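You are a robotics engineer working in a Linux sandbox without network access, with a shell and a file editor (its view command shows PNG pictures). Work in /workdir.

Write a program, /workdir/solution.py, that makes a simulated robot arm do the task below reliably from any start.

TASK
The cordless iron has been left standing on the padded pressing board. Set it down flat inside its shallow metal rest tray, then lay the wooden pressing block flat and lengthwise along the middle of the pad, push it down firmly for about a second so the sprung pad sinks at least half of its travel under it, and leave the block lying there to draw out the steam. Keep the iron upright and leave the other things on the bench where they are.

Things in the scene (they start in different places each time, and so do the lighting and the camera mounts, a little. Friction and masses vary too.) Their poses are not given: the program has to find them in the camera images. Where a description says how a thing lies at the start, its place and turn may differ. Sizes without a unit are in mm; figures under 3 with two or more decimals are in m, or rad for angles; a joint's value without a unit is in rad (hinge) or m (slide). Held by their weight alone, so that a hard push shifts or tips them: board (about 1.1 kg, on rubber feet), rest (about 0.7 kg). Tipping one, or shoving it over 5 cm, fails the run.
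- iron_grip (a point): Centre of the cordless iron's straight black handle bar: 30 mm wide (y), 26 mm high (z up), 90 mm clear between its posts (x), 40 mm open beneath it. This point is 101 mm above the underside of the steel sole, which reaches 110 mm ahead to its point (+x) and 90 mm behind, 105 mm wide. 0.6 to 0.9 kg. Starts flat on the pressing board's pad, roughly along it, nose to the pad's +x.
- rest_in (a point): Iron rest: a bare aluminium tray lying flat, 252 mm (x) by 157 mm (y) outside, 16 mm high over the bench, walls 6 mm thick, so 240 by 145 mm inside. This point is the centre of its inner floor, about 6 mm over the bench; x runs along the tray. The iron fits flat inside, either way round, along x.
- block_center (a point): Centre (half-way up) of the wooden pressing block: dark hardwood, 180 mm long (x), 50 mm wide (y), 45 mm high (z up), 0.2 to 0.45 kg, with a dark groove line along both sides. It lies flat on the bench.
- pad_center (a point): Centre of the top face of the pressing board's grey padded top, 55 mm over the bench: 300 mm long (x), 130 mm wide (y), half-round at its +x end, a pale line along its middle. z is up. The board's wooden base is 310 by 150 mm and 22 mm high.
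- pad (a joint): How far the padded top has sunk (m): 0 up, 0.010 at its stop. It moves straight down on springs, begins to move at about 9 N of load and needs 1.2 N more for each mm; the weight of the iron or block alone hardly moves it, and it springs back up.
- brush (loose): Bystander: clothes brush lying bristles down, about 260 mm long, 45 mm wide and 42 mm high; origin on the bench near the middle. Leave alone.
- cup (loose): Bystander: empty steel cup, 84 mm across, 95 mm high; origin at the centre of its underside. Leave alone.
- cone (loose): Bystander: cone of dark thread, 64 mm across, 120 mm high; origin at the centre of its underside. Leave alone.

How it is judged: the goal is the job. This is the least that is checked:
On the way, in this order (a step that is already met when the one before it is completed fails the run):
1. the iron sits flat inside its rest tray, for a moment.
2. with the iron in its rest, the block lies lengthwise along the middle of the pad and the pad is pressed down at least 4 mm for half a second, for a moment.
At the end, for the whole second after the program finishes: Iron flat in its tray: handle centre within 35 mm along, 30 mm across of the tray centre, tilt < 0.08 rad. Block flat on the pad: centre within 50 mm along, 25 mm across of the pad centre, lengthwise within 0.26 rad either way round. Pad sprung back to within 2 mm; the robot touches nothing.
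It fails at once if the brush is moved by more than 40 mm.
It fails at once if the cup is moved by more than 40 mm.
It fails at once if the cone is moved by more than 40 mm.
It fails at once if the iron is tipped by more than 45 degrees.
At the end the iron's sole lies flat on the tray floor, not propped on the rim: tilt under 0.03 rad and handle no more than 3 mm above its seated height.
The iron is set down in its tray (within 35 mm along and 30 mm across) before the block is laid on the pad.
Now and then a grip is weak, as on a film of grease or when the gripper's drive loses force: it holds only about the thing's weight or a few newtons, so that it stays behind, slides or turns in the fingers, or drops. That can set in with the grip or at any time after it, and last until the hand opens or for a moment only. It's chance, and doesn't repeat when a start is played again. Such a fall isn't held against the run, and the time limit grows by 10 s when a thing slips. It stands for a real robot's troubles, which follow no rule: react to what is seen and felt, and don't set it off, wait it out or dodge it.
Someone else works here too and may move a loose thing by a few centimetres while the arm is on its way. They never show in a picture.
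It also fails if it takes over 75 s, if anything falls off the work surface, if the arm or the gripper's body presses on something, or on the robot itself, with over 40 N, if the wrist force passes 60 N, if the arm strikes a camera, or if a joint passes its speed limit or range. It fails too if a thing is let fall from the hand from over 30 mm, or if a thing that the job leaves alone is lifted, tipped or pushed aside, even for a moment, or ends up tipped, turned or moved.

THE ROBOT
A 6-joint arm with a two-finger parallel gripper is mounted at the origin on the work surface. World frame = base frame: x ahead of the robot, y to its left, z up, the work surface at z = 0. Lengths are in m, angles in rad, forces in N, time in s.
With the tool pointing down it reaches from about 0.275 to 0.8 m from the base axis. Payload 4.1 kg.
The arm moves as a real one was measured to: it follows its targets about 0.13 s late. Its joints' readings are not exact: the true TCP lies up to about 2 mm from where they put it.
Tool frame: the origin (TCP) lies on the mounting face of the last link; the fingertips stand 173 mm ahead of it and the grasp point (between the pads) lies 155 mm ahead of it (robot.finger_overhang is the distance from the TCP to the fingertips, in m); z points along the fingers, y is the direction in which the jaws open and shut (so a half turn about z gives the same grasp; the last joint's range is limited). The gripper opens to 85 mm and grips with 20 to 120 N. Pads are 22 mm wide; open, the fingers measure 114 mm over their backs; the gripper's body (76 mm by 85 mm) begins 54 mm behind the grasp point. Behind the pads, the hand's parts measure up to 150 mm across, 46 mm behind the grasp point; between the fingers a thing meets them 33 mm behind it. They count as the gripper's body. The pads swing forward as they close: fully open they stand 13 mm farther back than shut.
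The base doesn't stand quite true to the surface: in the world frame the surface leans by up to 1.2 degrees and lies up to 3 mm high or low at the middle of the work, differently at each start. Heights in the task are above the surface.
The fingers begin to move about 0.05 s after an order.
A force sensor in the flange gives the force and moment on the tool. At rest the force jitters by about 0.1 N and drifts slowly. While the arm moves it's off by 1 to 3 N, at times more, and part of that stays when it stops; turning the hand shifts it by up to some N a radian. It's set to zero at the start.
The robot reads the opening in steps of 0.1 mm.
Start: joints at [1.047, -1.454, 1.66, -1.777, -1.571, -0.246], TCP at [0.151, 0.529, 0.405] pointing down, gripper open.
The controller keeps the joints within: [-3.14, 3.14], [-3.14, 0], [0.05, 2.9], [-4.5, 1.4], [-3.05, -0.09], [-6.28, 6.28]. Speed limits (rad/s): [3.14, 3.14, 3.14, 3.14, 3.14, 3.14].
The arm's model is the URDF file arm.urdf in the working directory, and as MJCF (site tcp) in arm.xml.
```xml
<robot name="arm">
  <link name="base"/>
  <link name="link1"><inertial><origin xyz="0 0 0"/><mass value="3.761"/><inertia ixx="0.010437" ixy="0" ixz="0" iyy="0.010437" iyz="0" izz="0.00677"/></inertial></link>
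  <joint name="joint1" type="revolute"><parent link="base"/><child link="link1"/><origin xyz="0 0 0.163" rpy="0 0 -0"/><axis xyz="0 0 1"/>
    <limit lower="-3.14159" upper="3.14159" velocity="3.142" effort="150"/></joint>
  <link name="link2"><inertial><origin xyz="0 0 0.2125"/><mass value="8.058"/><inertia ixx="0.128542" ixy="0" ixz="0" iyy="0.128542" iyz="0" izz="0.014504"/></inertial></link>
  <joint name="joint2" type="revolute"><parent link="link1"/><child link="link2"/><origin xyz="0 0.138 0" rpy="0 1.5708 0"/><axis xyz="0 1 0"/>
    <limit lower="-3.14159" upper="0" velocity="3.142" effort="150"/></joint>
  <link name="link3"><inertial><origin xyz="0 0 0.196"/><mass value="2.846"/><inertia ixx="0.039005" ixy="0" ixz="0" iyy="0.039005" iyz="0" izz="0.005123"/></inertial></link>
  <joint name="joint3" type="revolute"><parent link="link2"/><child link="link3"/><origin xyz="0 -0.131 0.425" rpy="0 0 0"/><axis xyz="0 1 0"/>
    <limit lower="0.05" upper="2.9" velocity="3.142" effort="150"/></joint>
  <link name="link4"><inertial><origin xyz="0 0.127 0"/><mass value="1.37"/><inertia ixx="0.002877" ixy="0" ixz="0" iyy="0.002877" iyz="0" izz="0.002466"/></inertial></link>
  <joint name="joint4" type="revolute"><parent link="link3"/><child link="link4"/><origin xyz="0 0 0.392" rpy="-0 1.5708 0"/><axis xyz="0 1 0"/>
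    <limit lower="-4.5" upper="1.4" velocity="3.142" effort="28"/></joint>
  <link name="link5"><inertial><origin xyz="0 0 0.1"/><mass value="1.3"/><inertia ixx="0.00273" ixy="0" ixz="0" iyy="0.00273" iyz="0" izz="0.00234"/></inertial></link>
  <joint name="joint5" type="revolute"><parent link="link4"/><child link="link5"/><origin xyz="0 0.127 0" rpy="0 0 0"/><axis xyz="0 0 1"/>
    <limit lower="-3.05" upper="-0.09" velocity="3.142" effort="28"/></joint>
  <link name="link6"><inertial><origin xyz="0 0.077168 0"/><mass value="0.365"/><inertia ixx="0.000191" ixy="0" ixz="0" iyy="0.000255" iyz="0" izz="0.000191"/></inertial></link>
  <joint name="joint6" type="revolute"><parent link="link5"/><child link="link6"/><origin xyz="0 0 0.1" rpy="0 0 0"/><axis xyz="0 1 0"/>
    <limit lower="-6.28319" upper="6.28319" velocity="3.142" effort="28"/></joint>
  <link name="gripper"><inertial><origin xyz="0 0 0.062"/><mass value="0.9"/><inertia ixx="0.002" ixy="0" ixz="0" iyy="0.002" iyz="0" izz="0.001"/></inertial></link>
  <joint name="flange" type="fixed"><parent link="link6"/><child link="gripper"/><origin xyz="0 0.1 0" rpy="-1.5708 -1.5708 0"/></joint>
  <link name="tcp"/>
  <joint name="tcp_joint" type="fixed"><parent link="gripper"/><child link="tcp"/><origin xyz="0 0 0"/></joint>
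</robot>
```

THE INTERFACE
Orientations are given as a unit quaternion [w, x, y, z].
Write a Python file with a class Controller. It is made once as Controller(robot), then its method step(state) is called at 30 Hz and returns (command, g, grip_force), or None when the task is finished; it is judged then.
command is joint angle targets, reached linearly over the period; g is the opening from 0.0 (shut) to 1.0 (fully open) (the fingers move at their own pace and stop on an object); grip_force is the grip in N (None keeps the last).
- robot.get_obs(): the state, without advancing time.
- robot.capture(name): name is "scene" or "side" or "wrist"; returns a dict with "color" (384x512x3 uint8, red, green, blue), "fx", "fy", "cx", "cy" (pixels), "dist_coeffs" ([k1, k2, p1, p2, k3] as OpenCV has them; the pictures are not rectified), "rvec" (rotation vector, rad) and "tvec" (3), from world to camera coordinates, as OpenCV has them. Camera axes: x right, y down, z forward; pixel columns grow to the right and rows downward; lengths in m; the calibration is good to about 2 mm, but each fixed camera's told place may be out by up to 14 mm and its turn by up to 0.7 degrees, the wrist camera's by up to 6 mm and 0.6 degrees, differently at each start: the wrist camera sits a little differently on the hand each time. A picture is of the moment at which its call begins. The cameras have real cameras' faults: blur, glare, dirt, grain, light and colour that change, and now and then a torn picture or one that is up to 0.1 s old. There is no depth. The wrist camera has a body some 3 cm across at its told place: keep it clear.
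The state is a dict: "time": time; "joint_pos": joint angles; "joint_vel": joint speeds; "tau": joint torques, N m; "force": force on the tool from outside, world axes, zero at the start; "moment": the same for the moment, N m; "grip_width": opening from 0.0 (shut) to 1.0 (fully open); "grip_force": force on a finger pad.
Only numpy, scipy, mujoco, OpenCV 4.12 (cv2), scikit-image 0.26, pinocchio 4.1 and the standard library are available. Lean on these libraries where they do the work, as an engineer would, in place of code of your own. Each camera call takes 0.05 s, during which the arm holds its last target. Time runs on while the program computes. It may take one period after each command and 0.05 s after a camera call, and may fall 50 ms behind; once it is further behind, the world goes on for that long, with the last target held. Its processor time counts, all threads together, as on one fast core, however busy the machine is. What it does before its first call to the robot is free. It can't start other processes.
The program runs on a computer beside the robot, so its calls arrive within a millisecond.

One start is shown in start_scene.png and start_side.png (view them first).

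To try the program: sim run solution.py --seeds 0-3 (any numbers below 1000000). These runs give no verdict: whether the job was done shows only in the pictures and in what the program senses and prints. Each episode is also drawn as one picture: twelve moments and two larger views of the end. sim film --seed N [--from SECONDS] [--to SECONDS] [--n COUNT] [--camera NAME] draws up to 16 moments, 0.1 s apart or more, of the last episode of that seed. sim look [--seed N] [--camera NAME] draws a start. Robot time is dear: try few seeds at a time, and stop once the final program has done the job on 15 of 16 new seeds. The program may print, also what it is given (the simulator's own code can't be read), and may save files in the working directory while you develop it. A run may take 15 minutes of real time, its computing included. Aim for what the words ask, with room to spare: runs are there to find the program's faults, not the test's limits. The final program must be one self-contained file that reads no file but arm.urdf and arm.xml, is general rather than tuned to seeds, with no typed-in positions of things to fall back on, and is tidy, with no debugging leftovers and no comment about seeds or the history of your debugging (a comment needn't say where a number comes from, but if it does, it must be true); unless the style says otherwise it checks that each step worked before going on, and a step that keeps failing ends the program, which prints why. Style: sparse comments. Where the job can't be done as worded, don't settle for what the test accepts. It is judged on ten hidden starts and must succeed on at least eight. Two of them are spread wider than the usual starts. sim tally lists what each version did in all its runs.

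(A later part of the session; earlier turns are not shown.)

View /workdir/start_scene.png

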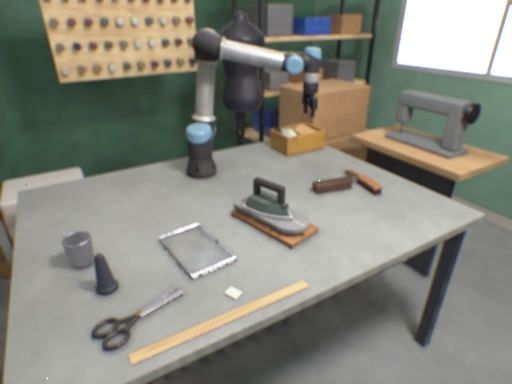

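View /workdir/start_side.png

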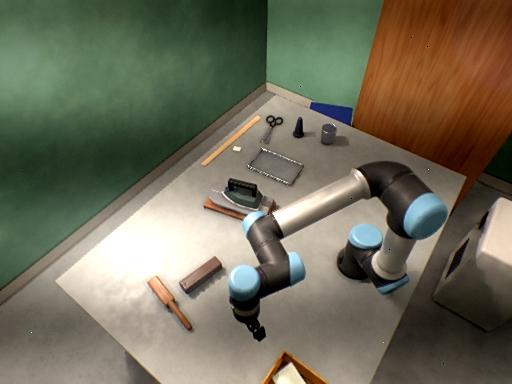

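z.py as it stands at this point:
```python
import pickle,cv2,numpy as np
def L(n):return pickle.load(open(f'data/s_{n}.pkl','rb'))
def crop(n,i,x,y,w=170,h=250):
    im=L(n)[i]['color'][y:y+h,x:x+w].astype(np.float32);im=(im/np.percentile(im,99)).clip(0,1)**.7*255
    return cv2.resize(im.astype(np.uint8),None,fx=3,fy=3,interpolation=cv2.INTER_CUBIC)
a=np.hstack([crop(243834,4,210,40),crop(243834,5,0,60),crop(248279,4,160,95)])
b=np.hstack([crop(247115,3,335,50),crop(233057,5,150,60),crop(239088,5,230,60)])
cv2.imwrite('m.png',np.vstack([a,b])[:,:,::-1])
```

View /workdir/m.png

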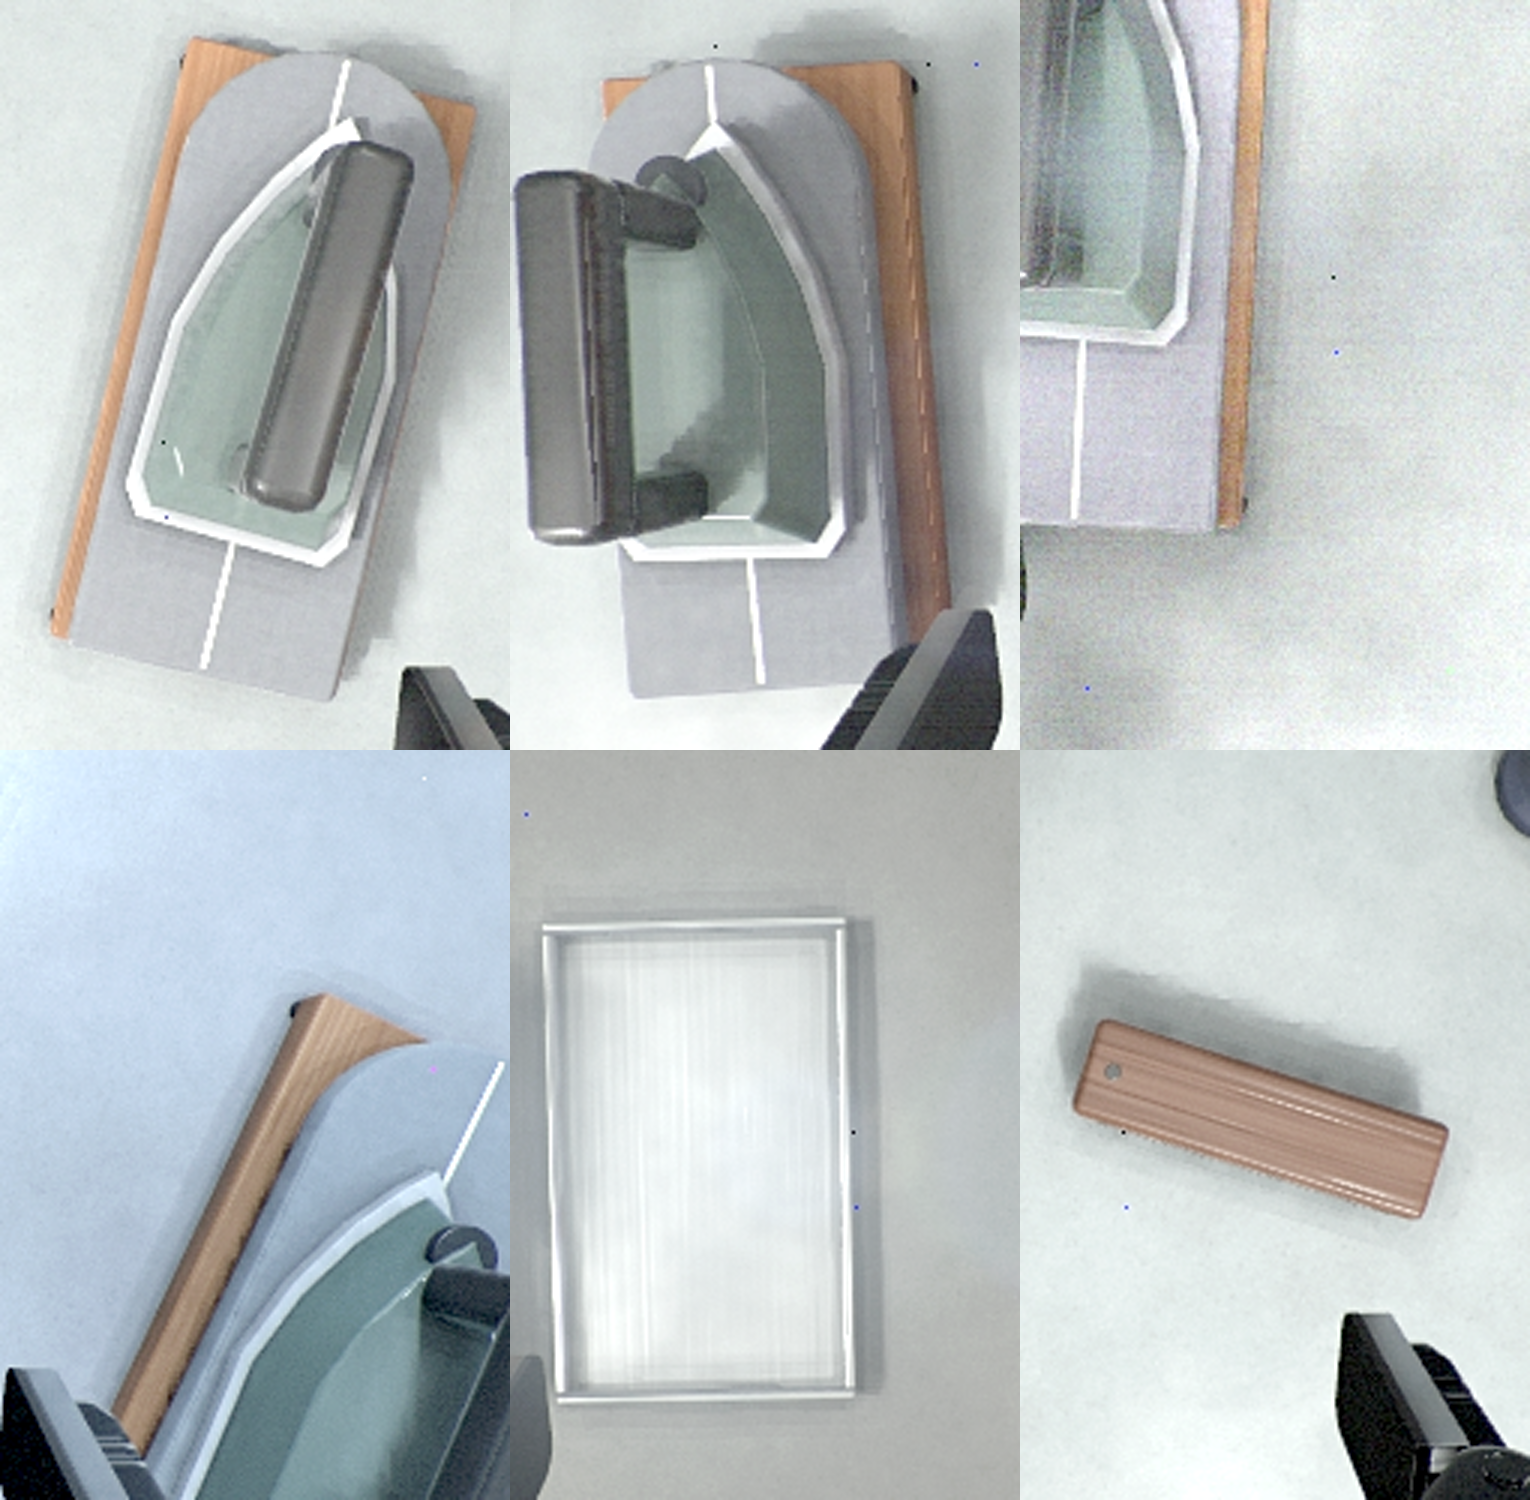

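```bash
cd /workdir; cat > z.py <<'E'
import pickle,cv2,numpy as np
def L(n):return pickle.load(open(f'data/s_{n}.pkl','rb'))
def ortho(c,ctr,yaw,z):
    u,v=np.meshgrid(np.arange(-360,360)/4000,np.arange(-700,700)/4000)
    x,y=-v,-u
    P=np.stack([ctr[0]+x*np.cos(yaw)-y*np.sin(yaw),ctr[1]+x*np.sin(yaw)+y*np.cos(yaw),0*x+z],-1)
    K=np.array([[c['fx'],0,c['cx']],[0,c['fy'],c['cy']],[0,0,1]])
    uv=cv2.projectPoints(P.reshape(-1,3),c['rvec'],c['tvec'],K,c['dist_coeffs'])[0].reshape(*u.shape,2).astype(np.float32)
    im=cv2.remap(c['color'],uv,None,cv2.INTER_CUBIC).astype(np.float32);im=((im/np.percentile(im,99)).clip(0,1)**.7*255).astype(np.uint8)
    im[700%80::80,::4]=255,0,0;im[::4,360%80::80]=255,0,0
    return im
def bp(c,u,v,z):
    R=cv2.Rodrigues(c['rvec'])[0];o=-R.T@c['tvec'];d=R.T@[(u-c['cx'])/c['fx'],(v-c['cy'])/c['fy'],1];return o+d*(z-o[2])/d[2]
c=L(247115)[4]['color'];
c=L(247115)[4]
for n in [247115,248279,238043]: cv2.imwrite(f'/tmp/{n}.png',L(n)[4]['color'])
import glob,os
fs=sorted(glob.glob('data/*'),key=os.path.getmtime);print(fs)
c=pickle.load(open(fs[6],'rb'))[4]
a=bp(c,763-512,926-768,.063);b=bp(c,751-512,1080-768,.063);yaw=np.arctan2(*(a-b)[1::-1]);ctr=a-.11*(a-b)/np.linalg.norm(a-b);print(ctr,yaw)
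cv2.imwrite('m.png',np.hstack([ortho(c,ctr,yaw,.063),ortho(c,ctr,yaw,.162)])[:,:,::-1])
E
python z.py
```

View /workdir/m.png

```text
['data/s_243834.pkl', 'data/s_256594.pkl', 'data/s_229905.pkl', 'data/s_233057.pkl', 'data/s_239088.pkl', 'data/s_238043.pkl', 'data/s_247115.pkl', 'data/s_248279.pkl']
[0.47437507 0.01398118 0.063     ] -0.08025036605300775
```

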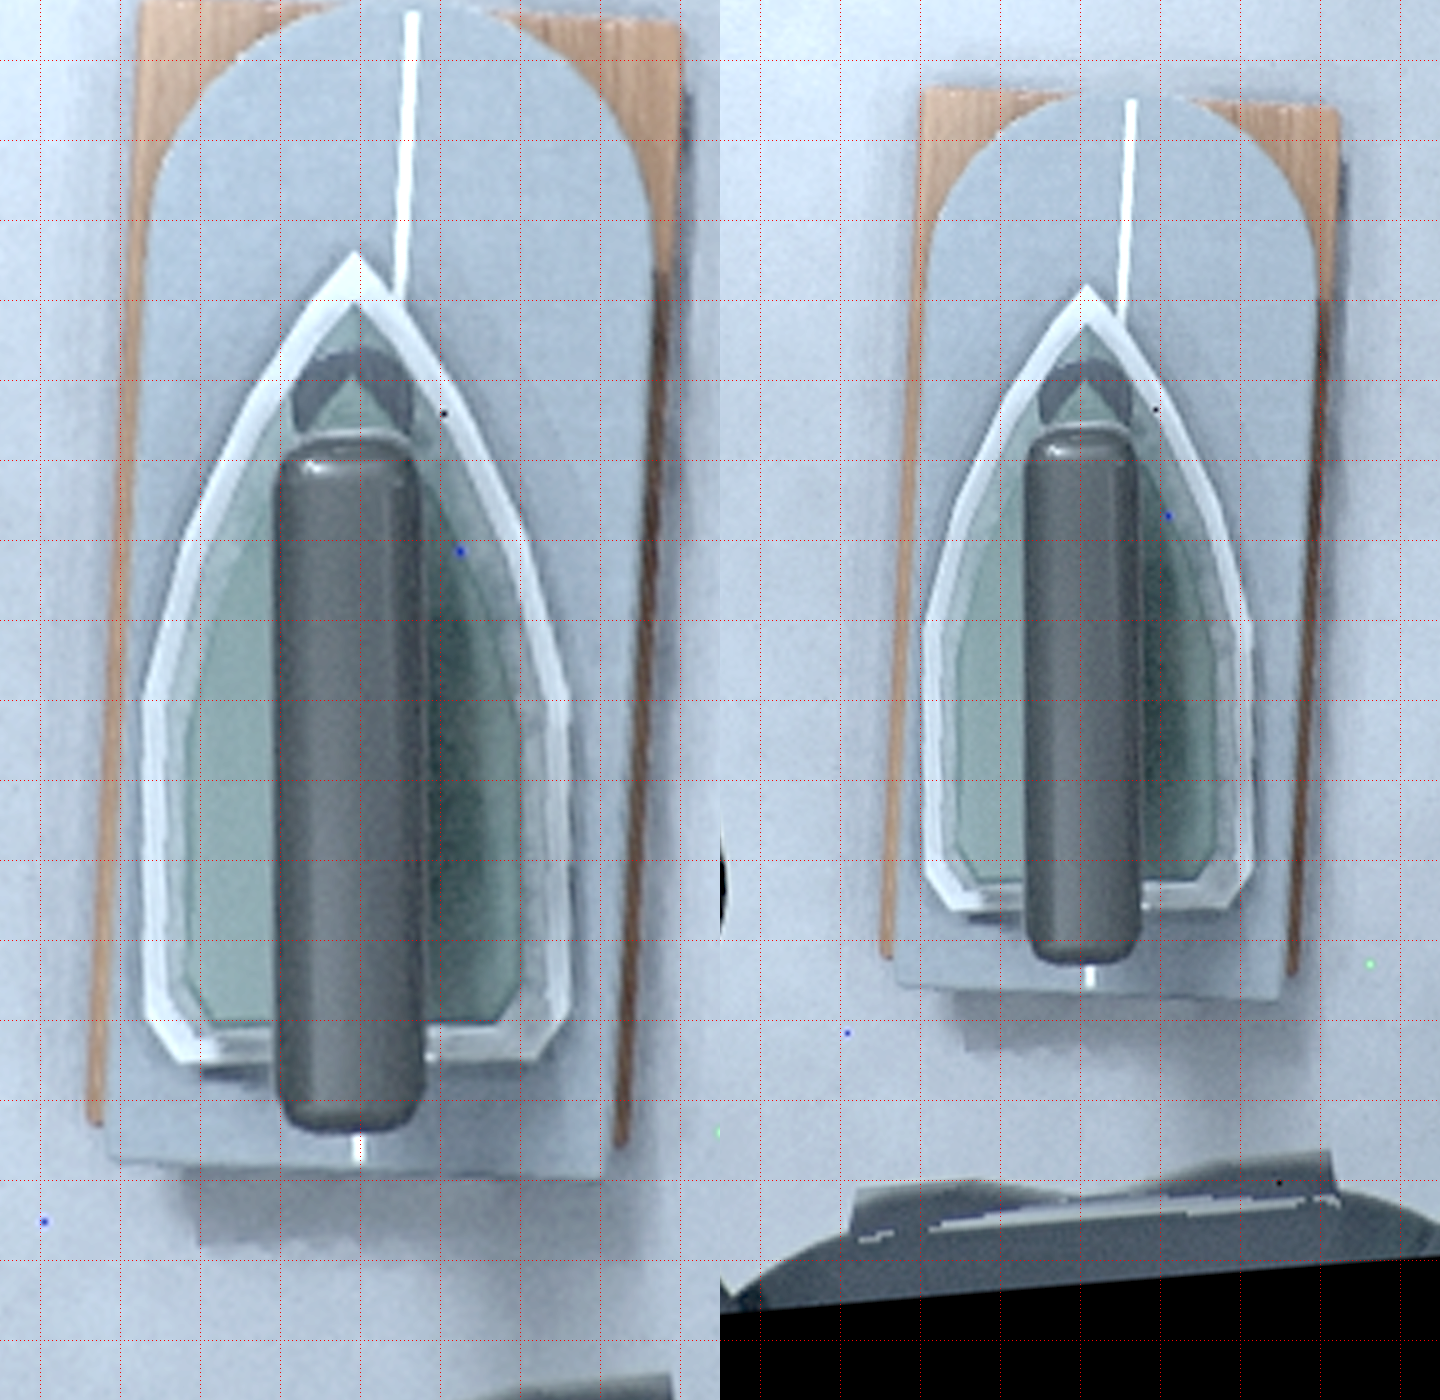

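```bash
cd /workdir; cat > vis.py <<'E'
"""Put the iron in its rest, lay the pressing block on the pad and press it down.

Things are found by fitting edge models to wrist-camera pictures. Poses are 4x4 matrices in the
bench frame, which is estimated together with the camera's mounting error.
"""
import itertools

import cv2
import mujoco
import numpy as np
from numpy.lib.stride_tricks import sliding_window_view
from scipy.ndimage import maximum_filter
from scipy.spatial import ConvexHull
from scipy.spatial.transform import Rotation

cv2.setNumThreads(1)

DT = 1 / 30
UP = np.array([0.0, 0.0, 1.0])
MAX_OPENING = 0.085
GRASP_DEPTH = 0.155
PAD_TOP = 0.055
TRAY_FLOOR = 0.006
HANDLE_HEIGHT = 0.101
BLOCK_SIZE = np.array([0.180, 0.050, 0.045])
LIGHT, WOOD, BAND = range(3)  # edge kinds: brightness step, wood-colour step, shiny strip


# ---------------------------------------------------------------- geometry

def pose(xyz=(0, 0, 0), yaw=0.0, pitch=0.0, roll=0.0):
    T = np.eye(4)
    T[:3, :3] = Rotation.from_euler("ZYX", [yaw, pitch, roll]).as_matrix()
    T[:3, 3] = xyz
    return T


def twist(v):
    T = np.eye(4)
    T[:3, :3] = Rotation.from_rotvec(v[3:]).as_matrix()
    T[:3, 3] = v[:3]
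    return T


def log_pose(T):
    return np.r_[T[:3, 3], Rotation.from_matrix(T[:3, :3]).as_rotvec()]


def apply(T, points):
    return points @ T[:3, :3].T + T[:3, 3]


inv = np.linalg.inv


def yaw_of(T):
    return np.arctan2(T[1, 0], T[0, 0])


def tilt_of(T):
    return np.arccos(np.clip(T[2, 2], -1, 1))


def wrap(angle, period=2 * np.pi):
    return (angle + period / 2) % period - period / 2


def unit(v):
    return v / (np.linalg.norm(v, axis=-1, keepdims=True) + 1e-12)


def dot(a, b):
    return (a * b).sum(-1)


def corners(lo, hi):
    return np.array(list(itertools.product(*zip(lo, hi))), float)


def at_height(outline, z):
    return np.c_[outline, np.full(len(outline), z)]


def circle(radius, start=0.0, stop=2 * np.pi, n=17):
    a = np.linspace(start, stop, n)
    return radius * np.c_[np.cos(a), np.sin(a)]


def mirrored(half):
    half = np.array(half) / 1000
    return np.r_[half, half[::-1] * [1, -1]]


# ---------------------------------------------------------------- models of the things

class Shape:
    """Edge samples and convex solids of a thing; its origin is the middle of its underside."""

    SPACING = 0.008

    def __init__(self, name, period, rigid=1.0):
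        self.name, self.period, self.weight = name, period, rigid
        self.rows = np.zeros((0, 19))
        self.solids = []

    def edge(self, a, b, out, face1, face2, kind, sign, radius=0.0, plan=True):
        """An edge shows when just one of its faces does; sign is +1 where the inside is higher."""
        n = int(np.ceil(np.linalg.norm(b - a) / self.SPACING))
        for s in (np.arange(n) + 0.5) / max(n, 1):
            row = np.r_[a + s * (b - a), unit(b - a), out, face1, face2, kind, sign, radius, plan]
            self.rows = np.r_[self.rows, [row]]
        self.point, self.along, self.out, self.face1, self.face2 = np.split(self.rows[:, :15], 5, 1)
        self.kind = self.rows[:, 15].astype(int)
        self.sign, self.radius = self.rows[:, 16], self.rows[:, 17]
        self.plan = self.rows[:, 18] > 0

    def marking(self, outline, z, kind, sign):
        """A counter-clockwise line on an upward face."""
        points = at_height(outline, z)
        for a, b in zip(points, points[1:]):
            self.edge(a, b, unit(np.cross(b - a, UP)), UP, 0 * UP, kind, sign)

    def box(self, size, bottom, radius, kind, sign):
        """The silhouette of a box with rounded edges."""
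        centre, half, axes = UP * (bottom + size[2] / 2), np.array(size) / 2 - radius, np.eye(3)
        for i, s, t in itertools.product(range(3), (-1, 1), (-1, 1)):
            f1, f2 = s * axes[i - 1], t * axes[i - 2]
            mid, arm = centre + (f1 + f2) * half, axes[i] * half
            self.edge(mid - arm, mid + arm, unit(f1 + f2), f1, f2, kind, sign, radius, (f1 + f2)[2] > 0)
        self.solid(corners(centre - half - radius, centre + half + radius))

    def solid(self, *points):
        self.solids.append(np.unique(ConvexHull(np.vstack(points)).equations.round(6), axis=0))

    def hides(self, T, points, eye):
        points, eye = apply(inv(T), points), apply(inv(T), eye)
        hidden = np.zeros(len(points), bool)
        for planes in self.solids:
            a = points @ planes[:, :3].T + planes[:, 3] + 0.0015
            b = planes[:, :3] @ eye + planes[:, 3] + 0.0015
            t = a / (a - b + 1e-12)
            enter = np.where(a > 0, np.where(b > 0, np.inf, t), 0).max(1)
            leave = np.where((a <= 0) & (b > 0), t, 1).min(1)
            hidden |= enter < leave
        return hidden

    def clearance(self, T, points):
        points = apply(inv(T), points)
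        return min((points @ p[:, :3].T + p[:, 3]).max(1).min() for p in self.solids)


def make_iron():
    s = Shape("iron", 2 * np.pi)
    sole = mirrored([(110, 0), (98, 11), (75, 26), (40, 42), (0, 52.5), (-79, 52.5), (-90, 42)])
    body = mirrored([(98, 0), (68, 22), (36, 37), (0, 47), (-75, 47), (-84, 37)])
    s.marking(sole, 0.006, LIGHT, 1)
    s.marking(body, 0.012, LIGHT, -1)
    s.box((0.134, 0.030, 0.026), HANDLE_HEIGHT - 0.013, 0.007, LIGHT, -1)
    s.solid(at_height(sole, 0), at_height(body, 0.012), at_height(body * 0.85, 0.048))
    for x in (-0.056, 0.056):
        s.solid(corners((x - 0.011, -0.012, 0.04), (x + 0.011, 0.012, 0.095)))
    return s


def make_board():
    s = Shape("board", 2 * np.pi)
    s.box((0.310, 0.150, 0.020), 0.002, 0.002, WOOD, 1)
    s.marking(mirrored([(144, 2), (-144, 2)])[:2], PAD_TOP, LIGHT, 1)
    s.marking(mirrored([(144, 2), (-144, 2)])[2:], PAD_TOP, LIGHT, 1)
    pad = np.r_[circle(0.065, -np.pi / 2, np.pi / 2, 9) + (0.085, 0), [(-0.15, 0.065), (-0.15, -0.065)]]
    s.solid(at_height(pad, 0.03), at_height(pad, PAD_TOP))
    return s


def make_tray():
    s = Shape("tray", np.pi, 0.4)
    rim = mirrored([(123, 0), (123, 75.5), (-123, 75.5)])
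    s.marking(rim, 0.012, BAND, 1)
    s.solid(corners((-0.126, -0.0785, 0), (0.126, 0.0785, 0.012)))
    return s


def make_block():
    s = Shape("block", np.pi)
    s.box(BLOCK_SIZE, 0.0, 0.005, WOOD, 1)
    return s


def make_cup():
    s = Shape("cup", 0.0)
    s.marking(circle(0.041), 0.094, BAND, 1)
    s.solid(at_height(circle(0.042), 0), at_height(circle(0.042), 0.095))
    return s


def make_cone():
    s = Shape("cone", 0.0)
    s.marking(circle(0.031), 0.004, LIGHT, -1)
    s.solid(at_height(circle(0.032), 0), at_height(circle(0.014), 0.120))
    return s


IRON, BOARD, TRAY, BLOCK, CUP, CONE = (
    make() for make in (make_iron, make_board, make_tray, make_block, make_cup, make_cone))


def hand_boxes(opening):
    """Corner sets, in the tool frame, of boxes that enclose the hand."""
    y, tip = opening / 2, 0.1735 - 0.013 * (opening / MAX_OPENING) ** 2
    boxes = [corners((-0.038, -0.043, 0), (0.038, 0.043, 0.101))]
    for side in (-1, 1):
        boxes.append(corners((-0.012, side * y, 0.115), (0.012, side * (y + 0.015), tip)))
        boxes.append(np.r_[corners((-0.02, side * 0.02, 0.06), (0.02, side * 0.075, 0.109)),
                           corners((-0.016, side * y, 0.12), (0.016, side * (y + 0.025), 0.13))])
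    return boxes


# ---------------------------------------------------------------- vision

def edge_fields(channels, strip_width):
    """For each edge kind, a 2-vector per pixel whose length saturates at 1."""
    fields = []
    for image, soft in zip(channels, (0.05, 0.025)):
        gx, gy = (cv2.Sobel(image, -1, *d, scale=1 / 8) for d in ((1, 0), (0, 1)))
        scale = 1 / (cv2.magnitude(gx, gy) + soft)
        fields.append((gx * scale, gy * scale))
    gx, gy = fields[LIGHT]
    fields.append([2 * cv2.GaussianBlur(f, None, strip_width) for f in (gx * gx - gy * gy, 2 * gx * gy)])
    return [cv2.merge(f) for f in fields]


def edge_weights(normal, kind, sign):
    x, y = normal[:, 0], normal[:, 1]
    return np.where((kind == BAND)[:, None], np.c_[x * x - y * y, 2 * x * y], -sign[:, None] * normal)


class View:
    """A rectified wrist picture with the hand masked out."""

    def __init__(self, shot, tool, opening):
        self.K = np.array([[shot["fx"], 0, shot["cx"]], [0, shot["fy"], shot["cy"]], [0, 0, 1]])
        self.tool = tool
        self.mount = inv(twist(np.r_[shot["tvec"], shot["rvec"]]) @ tool)
        image = cv2.undistort(shot["color"], self.K, np.asarray(shot["dist_coeffs"])).astype(np.float32)
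        image = cv2.GaussianBlur(image, None, 0.7)
        image += 0.15 * np.median(image[:250:4, ::4])
        red, green, blue = cv2.split(cv2.log(image + 1))
        self.channels = [(red + green + blue) / 3, cv2.GaussianBlur(red - (green + blue) / 2, None, 0.8)]
        self.fields = edge_fields(self.channels, 2.0)
        free = np.zeros(red.shape, np.uint8)
        free[6:-6, 6:-6] = 1
        hand = np.zeros_like(free)
        for box in hand_boxes(opening):
            uv = self.pixels(apply(inv(self.mount), box + (0, 0, 0.003)))
            cv2.fillConvexPoly(hand, cv2.convexHull(uv.clip(-3000, 3000).astype(np.int32)), 1)
        self.free = (free > cv2.dilate(hand, np.ones((25, 25), np.uint8))).astype(np.float32)

    def pixels(self, points):
        uv = points[..., :2] / np.maximum(points[..., 2:], 0.005)
        return (uv * self.K[[0, 1], [0, 1]] + self.K[:2, 2]).astype(np.float32)


class Vision:
    CELL = 0.004
    LAYER = 0.012

    def __init__(self):
        self.mount_error = np.eye(4)
        self.bench = np.eye(4)  # bench frame in the base frame
        self.things = {}

    def camera(self, view):
        return inv(self.bench) @ view.tool @ view.mount @ self.mount_error

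    def match(self, view, shape, T, reach, others):
        """Pair visible edge samples with picture edges at most `reach` pixels away."""
        cam = self.camera(view)
        eye = apply(inv(T), cam[:3, 3])
        ray = eye - shape.point
        normal = unit(np.cross(shape.along, ray))
        normal *= np.sign(dot(normal, shape.out))[:, None]
        local = shape.point + shape.radius[:, None] * normal
        to_cam = inv(cam) @ T
        points = apply(to_cam, local)
        uv = view.pixels(points)
        seen = (dot(shape.face1, ray) > 0) != (dot(shape.face2, ray) > 0)
        seen &= cv2.remap(view.free, uv[None], None, cv2.INTER_NEAREST)[0] > 0
        for other, where in {**others, shape: T}.items():
            if seen.any():
                seen[seen] = ~other.hides(where, apply(T, local[seen]), cam[:3, 3])
        if not seen.any():
            return None
        local, points, uv, kind = local[seen], points[seen], uv[seen], shape.kind[seen]
        normal = unit((normal[seen] @ to_cam[:3, :3].T)[:, :2])
        steps = np.arange(-reach - 1, reach + 2)
        line = (uv[:, None] + steps[:, None] * normal[:, None]).astype(np.float32)
        values = np.zeros_like(line)
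        for k in np.unique(kind):
            values[kind == k] = cv2.remap(view.fields[k], line[kind == k], None, cv2.INTER_LINEAR)
        profile = dot(values, edge_weights(normal, kind, shape.sign[seen])[:, None])
        mid = profile[:, 1:-1]
        peaks = np.where((mid >= profile[:, :-2]) & (mid >= profile[:, 2:]), mid, 0)
        best = (peaks * np.exp(-0.5 * (steps[1:-1] / reach) ** 2)).argmax(1)
        rows = np.arange(len(best))
        a, b, c = (profile[rows, best + i] for i in range(3))
        offset = steps[best + 1] + np.clip((c - a) / (2 * (2 * b - a - c) + 1e-6), -0.5, 0.5)
        strength = np.clip((peaks[rows, best] - 0.15) / 0.3, 0, 1)
        grad = view.K[0, 0] / points[:, 2:] * np.c_[normal, -dot(normal, points[:, :2]) / points[:, 2]]
        return dict(offset=offset, strength=strength, local=local, points=points, grad=grad, to_cam=to_cam)

    def fit(self, views, start, supports, reaches=(7, 5, 3, 2), calibrate=False):
        """Gauss-Newton fit of the poses in `start`; `supports` maps things lying flat to their height."""
        poses = dict(start)
        size = 6 * len(poses) + 12
        for reach in reaches:
            H, g = np.zeros((size, size)), np.zeros(size)
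            others = {**self.things, **poses}
            for i, (shape, T) in enumerate(poses.items()):
                own = slice(6 * i, 6 * i + 6)
                for view in views:
                    m = self.match(view, shape, T, reach, others)
                    if m is None:
                        continue
                    J = np.zeros((len(m["offset"]), size))
                    grad = m["grad"] @ m["to_cam"][:3, :3]
                    J[:, own] = np.c_[grad, np.cross(m["local"], grad)]
                    if calibrate:
                        grad = grad @ T[:3, :3].T
                        J[:, -12:-6] = -np.c_[m["grad"], np.cross(m["points"], m["grad"])]
                        J[:, -6:] = np.c_[grad, np.cross(apply(T, m["local"]), grad)]
                    w = 0.3 * shape.weight * m["strength"] / (1 + (m["offset"] / (0.4 * reach)) ** 2)
                    H += J.T @ (J * w[:, None])
                    g += J.T @ (w * m["offset"])
                H[own, own] += np.diag(np.repeat([1 / 0.02, 1 / 0.2], 3) ** 2)
                if shape in supports:
                    J = np.zeros((3, size))
                    J[:, own][[0, 0, 0, 1, 2], [0, 1, 2, 4, 3]] = *T[2, :3], -1, 1
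                    w = 1 / np.array([0.0007, 0.004, 0.004]) ** 2
                    H += J.T @ (J * w[:, None])
                    g -= J.T @ (w * (T[2, 3] - supports[shape], T[2, 0], T[2, 1]))
            w = 1 / np.repeat([0.003, 0.006, 1e-5, 0.008, 0.015, 1e-5], [3, 3, 2, 1, 2, 1]) ** 2
            H[-12:, -12:] += np.diag(w)
            g[-12:] -= w * np.r_[log_pose(self.mount_error), log_pose(self.bench)]
            step = np.linalg.solve(H, g).reshape(-1, 6)
            poses = {shape: T @ twist(d) for (shape, T), d in zip(poses.items(), step)}
            if calibrate:
                self.mount_error = self.mount_error @ twist(step[-2])
                self.bench = self.bench @ twist(step[-1])
        return poses

    def quality(self, views, shape, T, slack=2):
        """Share of the visible edge samples that lie on a picture edge."""
        hits, count = 0.0, 15
        for view in views:
            m = self.match(view, shape, T, slack + 1, self.things)
            if m is not None:
                hits += (m["strength"] * np.exp(-(m["offset"] / slack) ** 2)).sum()
                count += len(m["offset"])
        return hits / count

    def plan_fields(self, views, xs, ys, z):
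        """Edge fields of the pictures as laid onto the level plane at height z."""
        total, count = 0, 0.5
        for view in views:
            P = view.K @ inv(self.camera(view))[:3]
            warp = P @ [[self.CELL, 0, xs[0]], [0, self.CELL, ys[0]], [0, 0, z], [0, 0, 1]]
            free, *channels = (
                cv2.warpPerspective(image, warp, (len(xs), len(ys)), flags=cv2.INTER_LINEAR | cv2.WARP_INVERSE_MAP)
                for image in (view.free, *view.channels))
            total = total + cv2.merge(edge_fields(channels, 0.7)) * free[..., None]
            count = count + free
        return cv2.GaussianBlur(total / count[..., None], None, 1.0).transpose(2, 0, 1)

    def propose(self, views, shape, lo, hi, attitudes, number):
        """Slide the shape's plan outline over the rectangle lo..hi and return the best places."""
        margin = int(np.linalg.norm(shape.point, axis=1).max() / self.CELL) + 4
        xs, ys = (a + self.CELL * np.arange(-margin, (b - a) // self.CELL + 1 + margin) for a, b in zip(lo, hi))
        use = np.flatnonzero(shape.plan)[::2]
        flat = unit(shape.out[use] * (1, 1, 0))
        outline = shape.point[use] + flat * shape.radius[use, None]
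        placed = np.array([apply(A, outline) for A in attitudes])
        heights, layer = np.unique((placed[..., 2] / self.LAYER).round(), return_inverse=True)
        fields = np.array([self.plan_fields(views, xs, ys, h * self.LAYER) for h in heights])
        windows = sliding_window_view(fields, (len(ys) - 2 * margin, len(xs) - 2 * margin), (2, 3))
        kind, scores = shape.kind[use], []
        for A, points, level in zip(attitudes, placed, layer.reshape(len(attitudes), -1)):
            col, row = (points[:, :2] / self.CELL).round().astype(int).T + margin
            w = edge_weights(unit((flat @ A[:3, :3].T)[:, :2]), kind, shape.sign[use]).astype(np.float32)
            scores.append(sum(np.tensordot(w[:, c], windows[level, 2 * kind + c, row, col], 1) for c in (0, 1)))
        scores = np.array(scores)
        found = []
        for _ in range(number):
            k, row, col = np.unravel_index(scores.argmax(), scores.shape)
            found.append(pose((xs[col + margin], ys[row + margin], 0)) @ attitudes[k])
            alike = [np.abs(A - attitudes[k]).max() < 0.2 for A in attitudes]
            scores[alike, max(row - 4, 0):row + 5, max(col - 4, 0):col + 5] = -np.inf
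        return found

    def search(self, views, shape, lo, hi, attitudes, support=None, number=3):
        supports = {} if support is None else {shape: support}
        fits = [self.fit(views, {shape: T}, supports)[shape]
                for T in self.propose(views, shape, lo, hi, attitudes, number)]
        return max(((self.quality(views, shape, T), T) for T in fits), key=lambda f: f[0])
E
cat > dbg.py <<'E'
import numpy as np,cv2
def draw(S,vis,view,img,things=None,sc=1):
    im=cv2.undistort(img['color'],view.K,img['dist_coeffs']).astype(np.float32);im=((im/np.percentile(im,99)).clip(0,1)**.7*255).astype(np.uint8)
    im[view.free==0]//=2
    im=cv2.resize(im,None,fx=sc,fy=sc)
    for sh,T in (things or vis.things).items():
        m=vis.match(view,sh,T,3,vis.things)
        if m is None: continue
        for p,o,s in zip(view.pixels(m['points']),m['offset'],m['strength']):
            cv2.circle(im,tuple(int(round((x+.5)*sc-.5)) for x in p),1,(0,255,0) if s>.3 and abs(o)<1.5 else (255,0,0),-1)
    return im
E
cat > t1.py <<'E'
import pickle,glob,os,time,numpy as np,cv2
import vis as S
from vis import *
from dbg import draw
np.set_printoptions(precision=1,suppress=True,linewidth=150)
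rows=[]
for f in sorted(glob.glob('data/s_*'),key=os.path.getmtime):
    sh=pickle.load(open(f,'rb'))[3:6];t=time.process_time()
    def TT(c):T=np.eye(4);T[:3,3],T[:3,:3]=c['tcp'];return T
    vs=[View(c,TT(c),.085) for c in sh];V=Vision();ts=[time.process_time()-t]
    for s,z in [(IRON,.055),(BOARD,0),(TRAY,0),(BLOCK,0),(CUP,0),(CONE,0)]:
        lo,hi=(.25,-.6),(.85,.6);yaws=np.arange(0,s.period+.01,.09)
        if s is BOARD:
            c=V.things[IRON];lo,hi=c[:2,3]-.1,c[:2,3]+.1;yaws=yaw_of(c)+np.arange(-.5,.5,.05)
        q,T=V.search(vs,s,lo,hi,[pose((0,0,z),y) for y in yaws],z);V.things[s]=T;ts.append(time.process_time()-t)
        print(s.name,round(q,2),T[:3,3]*1000,round(yaw_of(T),2),end=' | ')
    main={s:V.things[s] for s in (IRON,BOARD,TRAY,BLOCK)}
    V.things.update(V.fit(vs,main,{IRON:.055,BOARD:0,TRAY:0,BLOCK:0},(5,4,3,3,2,2),True));ts.append(time.process_time()-t)
    print('\n  ',np.diff([0]+ts)*1000,log_pose(V.mount_error)*1000,log_pose(V.bench)*1000,[round(float(V.quality(vs,s,T)),2) for s,T in V.things.items()])
    rows.append(np.hstack([draw(S,V,v,c) for v,c in zip(vs,sh)]))
cv2.imwrite('m1.png',np.vstack(rows[:4])[:,:,::-1]);cv2.imwrite('m.png',np.vstack(rows[4:])[:,:,::-1])
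E
OMP_NUM_THREADS=1 python t1.py
```

View /workdir/m1.png

```text
iron 0.6 [585.1 -66.8  56.7] -0.26 | board 0.75 [578.8 -63.6   1.2] -0.23 | tray 0.62 [ 544.8 -409.4   -0.1] 2.75 | block 0.63 [450.9 343.3   0.1] 2.08 | cup 0.39 [ 469.  -539.1   -0.1] 0.02 | cone 0.54 [ 630.2 -581.1    0. ] 0.02 | 
   [109.1 622.5 152.1 227.  166.9  99.3  97.7 213.2] [-1.6 -0.1  0.9  1.9  7.7  7. ] [-0.  -0.   6.2 -2.2  4.2  0. ] [0.8, 0.85, 0.66, 0.66, 0.33, 0.36]
iron 0.67 [568.  140.4  55.4] 0.21 | board 0.77 [589.1 147.5   0.1] 0.23 | tray 0.72 [525.4 406.    0.4] 0.03 | block 0.75 [ 480.6 -319.1   -0.2] 0.34 | cup 0.51 [ 476.  -555.4   -0.1] 0.01 | cone 0.52 [ 585.9 -522.1    0. ] -0.02 | 
   [ 92.7 565.  146.9 215.8 178.5  88.1  96.1 193.4] [ 0.5 -1.5  0.8  5.4 -1.5 -2.2] [-0.   0.   6.1  9.3 13.5 -0. ] [0.73, 0.81, 0.81, 0.75, 0.21, 0.21]
iron 0.65 [523.8 -72.2  55.5] -0.0 | board 0.7 [568.6 -68.6   1. ] 0.05 | tray 0.68 [ 521.1 -282.3   -0.2] 0.01 | block 0.75 [566.3 258.    0.4] 2.49 | cup 0.4 [ 472.6 -610.4   -0. ] 0.09 | cone 0.53 [ 550.3 -521.2    0. ] 0.02 | 
   [ 54.7 500.5 112.5 177.6 144.6  73.   81.4 168.8] [-0.6 -2.5 -0.9  0.5  6.5  2.6] [ -0.    0.   -5.7  -2.1 -12.2  -0. ] [0.7, 0.76, 0.7, 0.8, 0.16, 0.32]
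iron 0.78 [579.9 -37.9  54.5] -0.28 | board 0.87 [579.9 -41.3   0.2] -0.21 | tray 0.76 [ 503.6 -235.6   -0.3] 2.86 | block 0.52 [561.8 380.1   0.2] 2.15 | cup 0.35 [ 420.8 -535.3   -0.1] -0.02 | cone 0.53 [ 585.8 -571.4    0. ] -0.03 | 
   [ 34.5 459.4 177.4 184.3 126.7  74.8  90.8 197.4] [ 0.1 -0.  -0.2  0.3  2.6 -0.4] [-0.  -0.  -1.4  5.  -2.4  0. ] [0.8, 0.87, 0.79, 0.53, 0.22, 0.38]
iron 0.77 [701.6   1.1  54.4] -0.26 | board 0.79 [702.2   3.1  -2.1] -0.2 | tray 0.62 [593.9 272.5  -0.1] -0.01 | block 0.81 [ 482.6 -382.5   -0.1] 0.96 | cup 0.41 [ 469.9 -594.8   -0. ] -0.03 | cone 0.43 [ 602.5 -585.9    0. ] 0.03 | 
   [ 48.1 446.  120.7 249.8 215.9 127.6 130.1 282.6] [-1.4  1.1  0.1 -2.3  0.2  5.6] [-0.   0.   0.5  4.   4.  -0. ] [0.81, 0.92, 0.64, 0.82, 0.16, 0.36]
iron 0.65 [506.  103.3  55. ] -0.18 | board 0.82 [551.2 101.8  -1.4] -0.11 | tray 0.58 [ 408.6 -258.5   -0. ] 2.93 | block 0.77 [522.9 308.8   0.1] 2.26 | cup 0.3 [ 479.6 -550.6   -0. ] -0.01 | cone 0.55 [ 570.2 -598.2    0. ] 0.02 | 
   [ 52.1 544.4 186.  261.2 215.8 126.9 132.4 272.8] [ 0.7  0.2 -0.4 -2.7  0.9 -2.7] [-0.   0.  -3.2 14.9 -0.  -0. ] [0.66, 0.87, 0.73, 0.8, 0.12, 0.21]
iron 0.6 [475.3  14.2  55.7] -0.06 | board 0.77 [501.3   6.3   1.9] -0.13 | tray 0.58 [606.5 349.1   0.2] 2.97 | block 0.7 [ 546.  -421.8   -0.2] 1.72 | cup 0.31 [ 454.8 -544.4   -0.1] -0.01 | cone 0.49 [ 604.4 -557.     0. ] -0.0 | 
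   [ 52.4 571.7 189.5 260.2 223.3 111.7 117.4 276.6] [-1.1 -0.8  0.1  1.3 -1.1  4.5] [-0.  -0.   1.1 21.1 -5.4  0. ] [0.8, 0.84, 0.83, 0.76, 0.32, 0.37]
iron 0.56 [607.4  99.8  55.5] -0.07 | board 0.62 [577.5 100.3   1.6] -0.06 | tray 0.64 [ 540.5 -336.     0.1] 0.29 | block 0.68 [587.8 420.7  -0.1] 0.78 | cup 0.17 [ 487.3 -576.7   -0. ] -0.06 | cone 0.52 [ 559.6 -547.2    0. ] 0.0 | 
   [ 52.5 560.5 190.4 289.8 217.8 116.2 139.6 267.2] [-0.5  0.7  1.6  1.4  0.3  2.4] [-0.   0.  10.9  3.1  8.3 -0. ] [0.74, 0.85, 0.7, 0.67, 0.04, 0.39]
```

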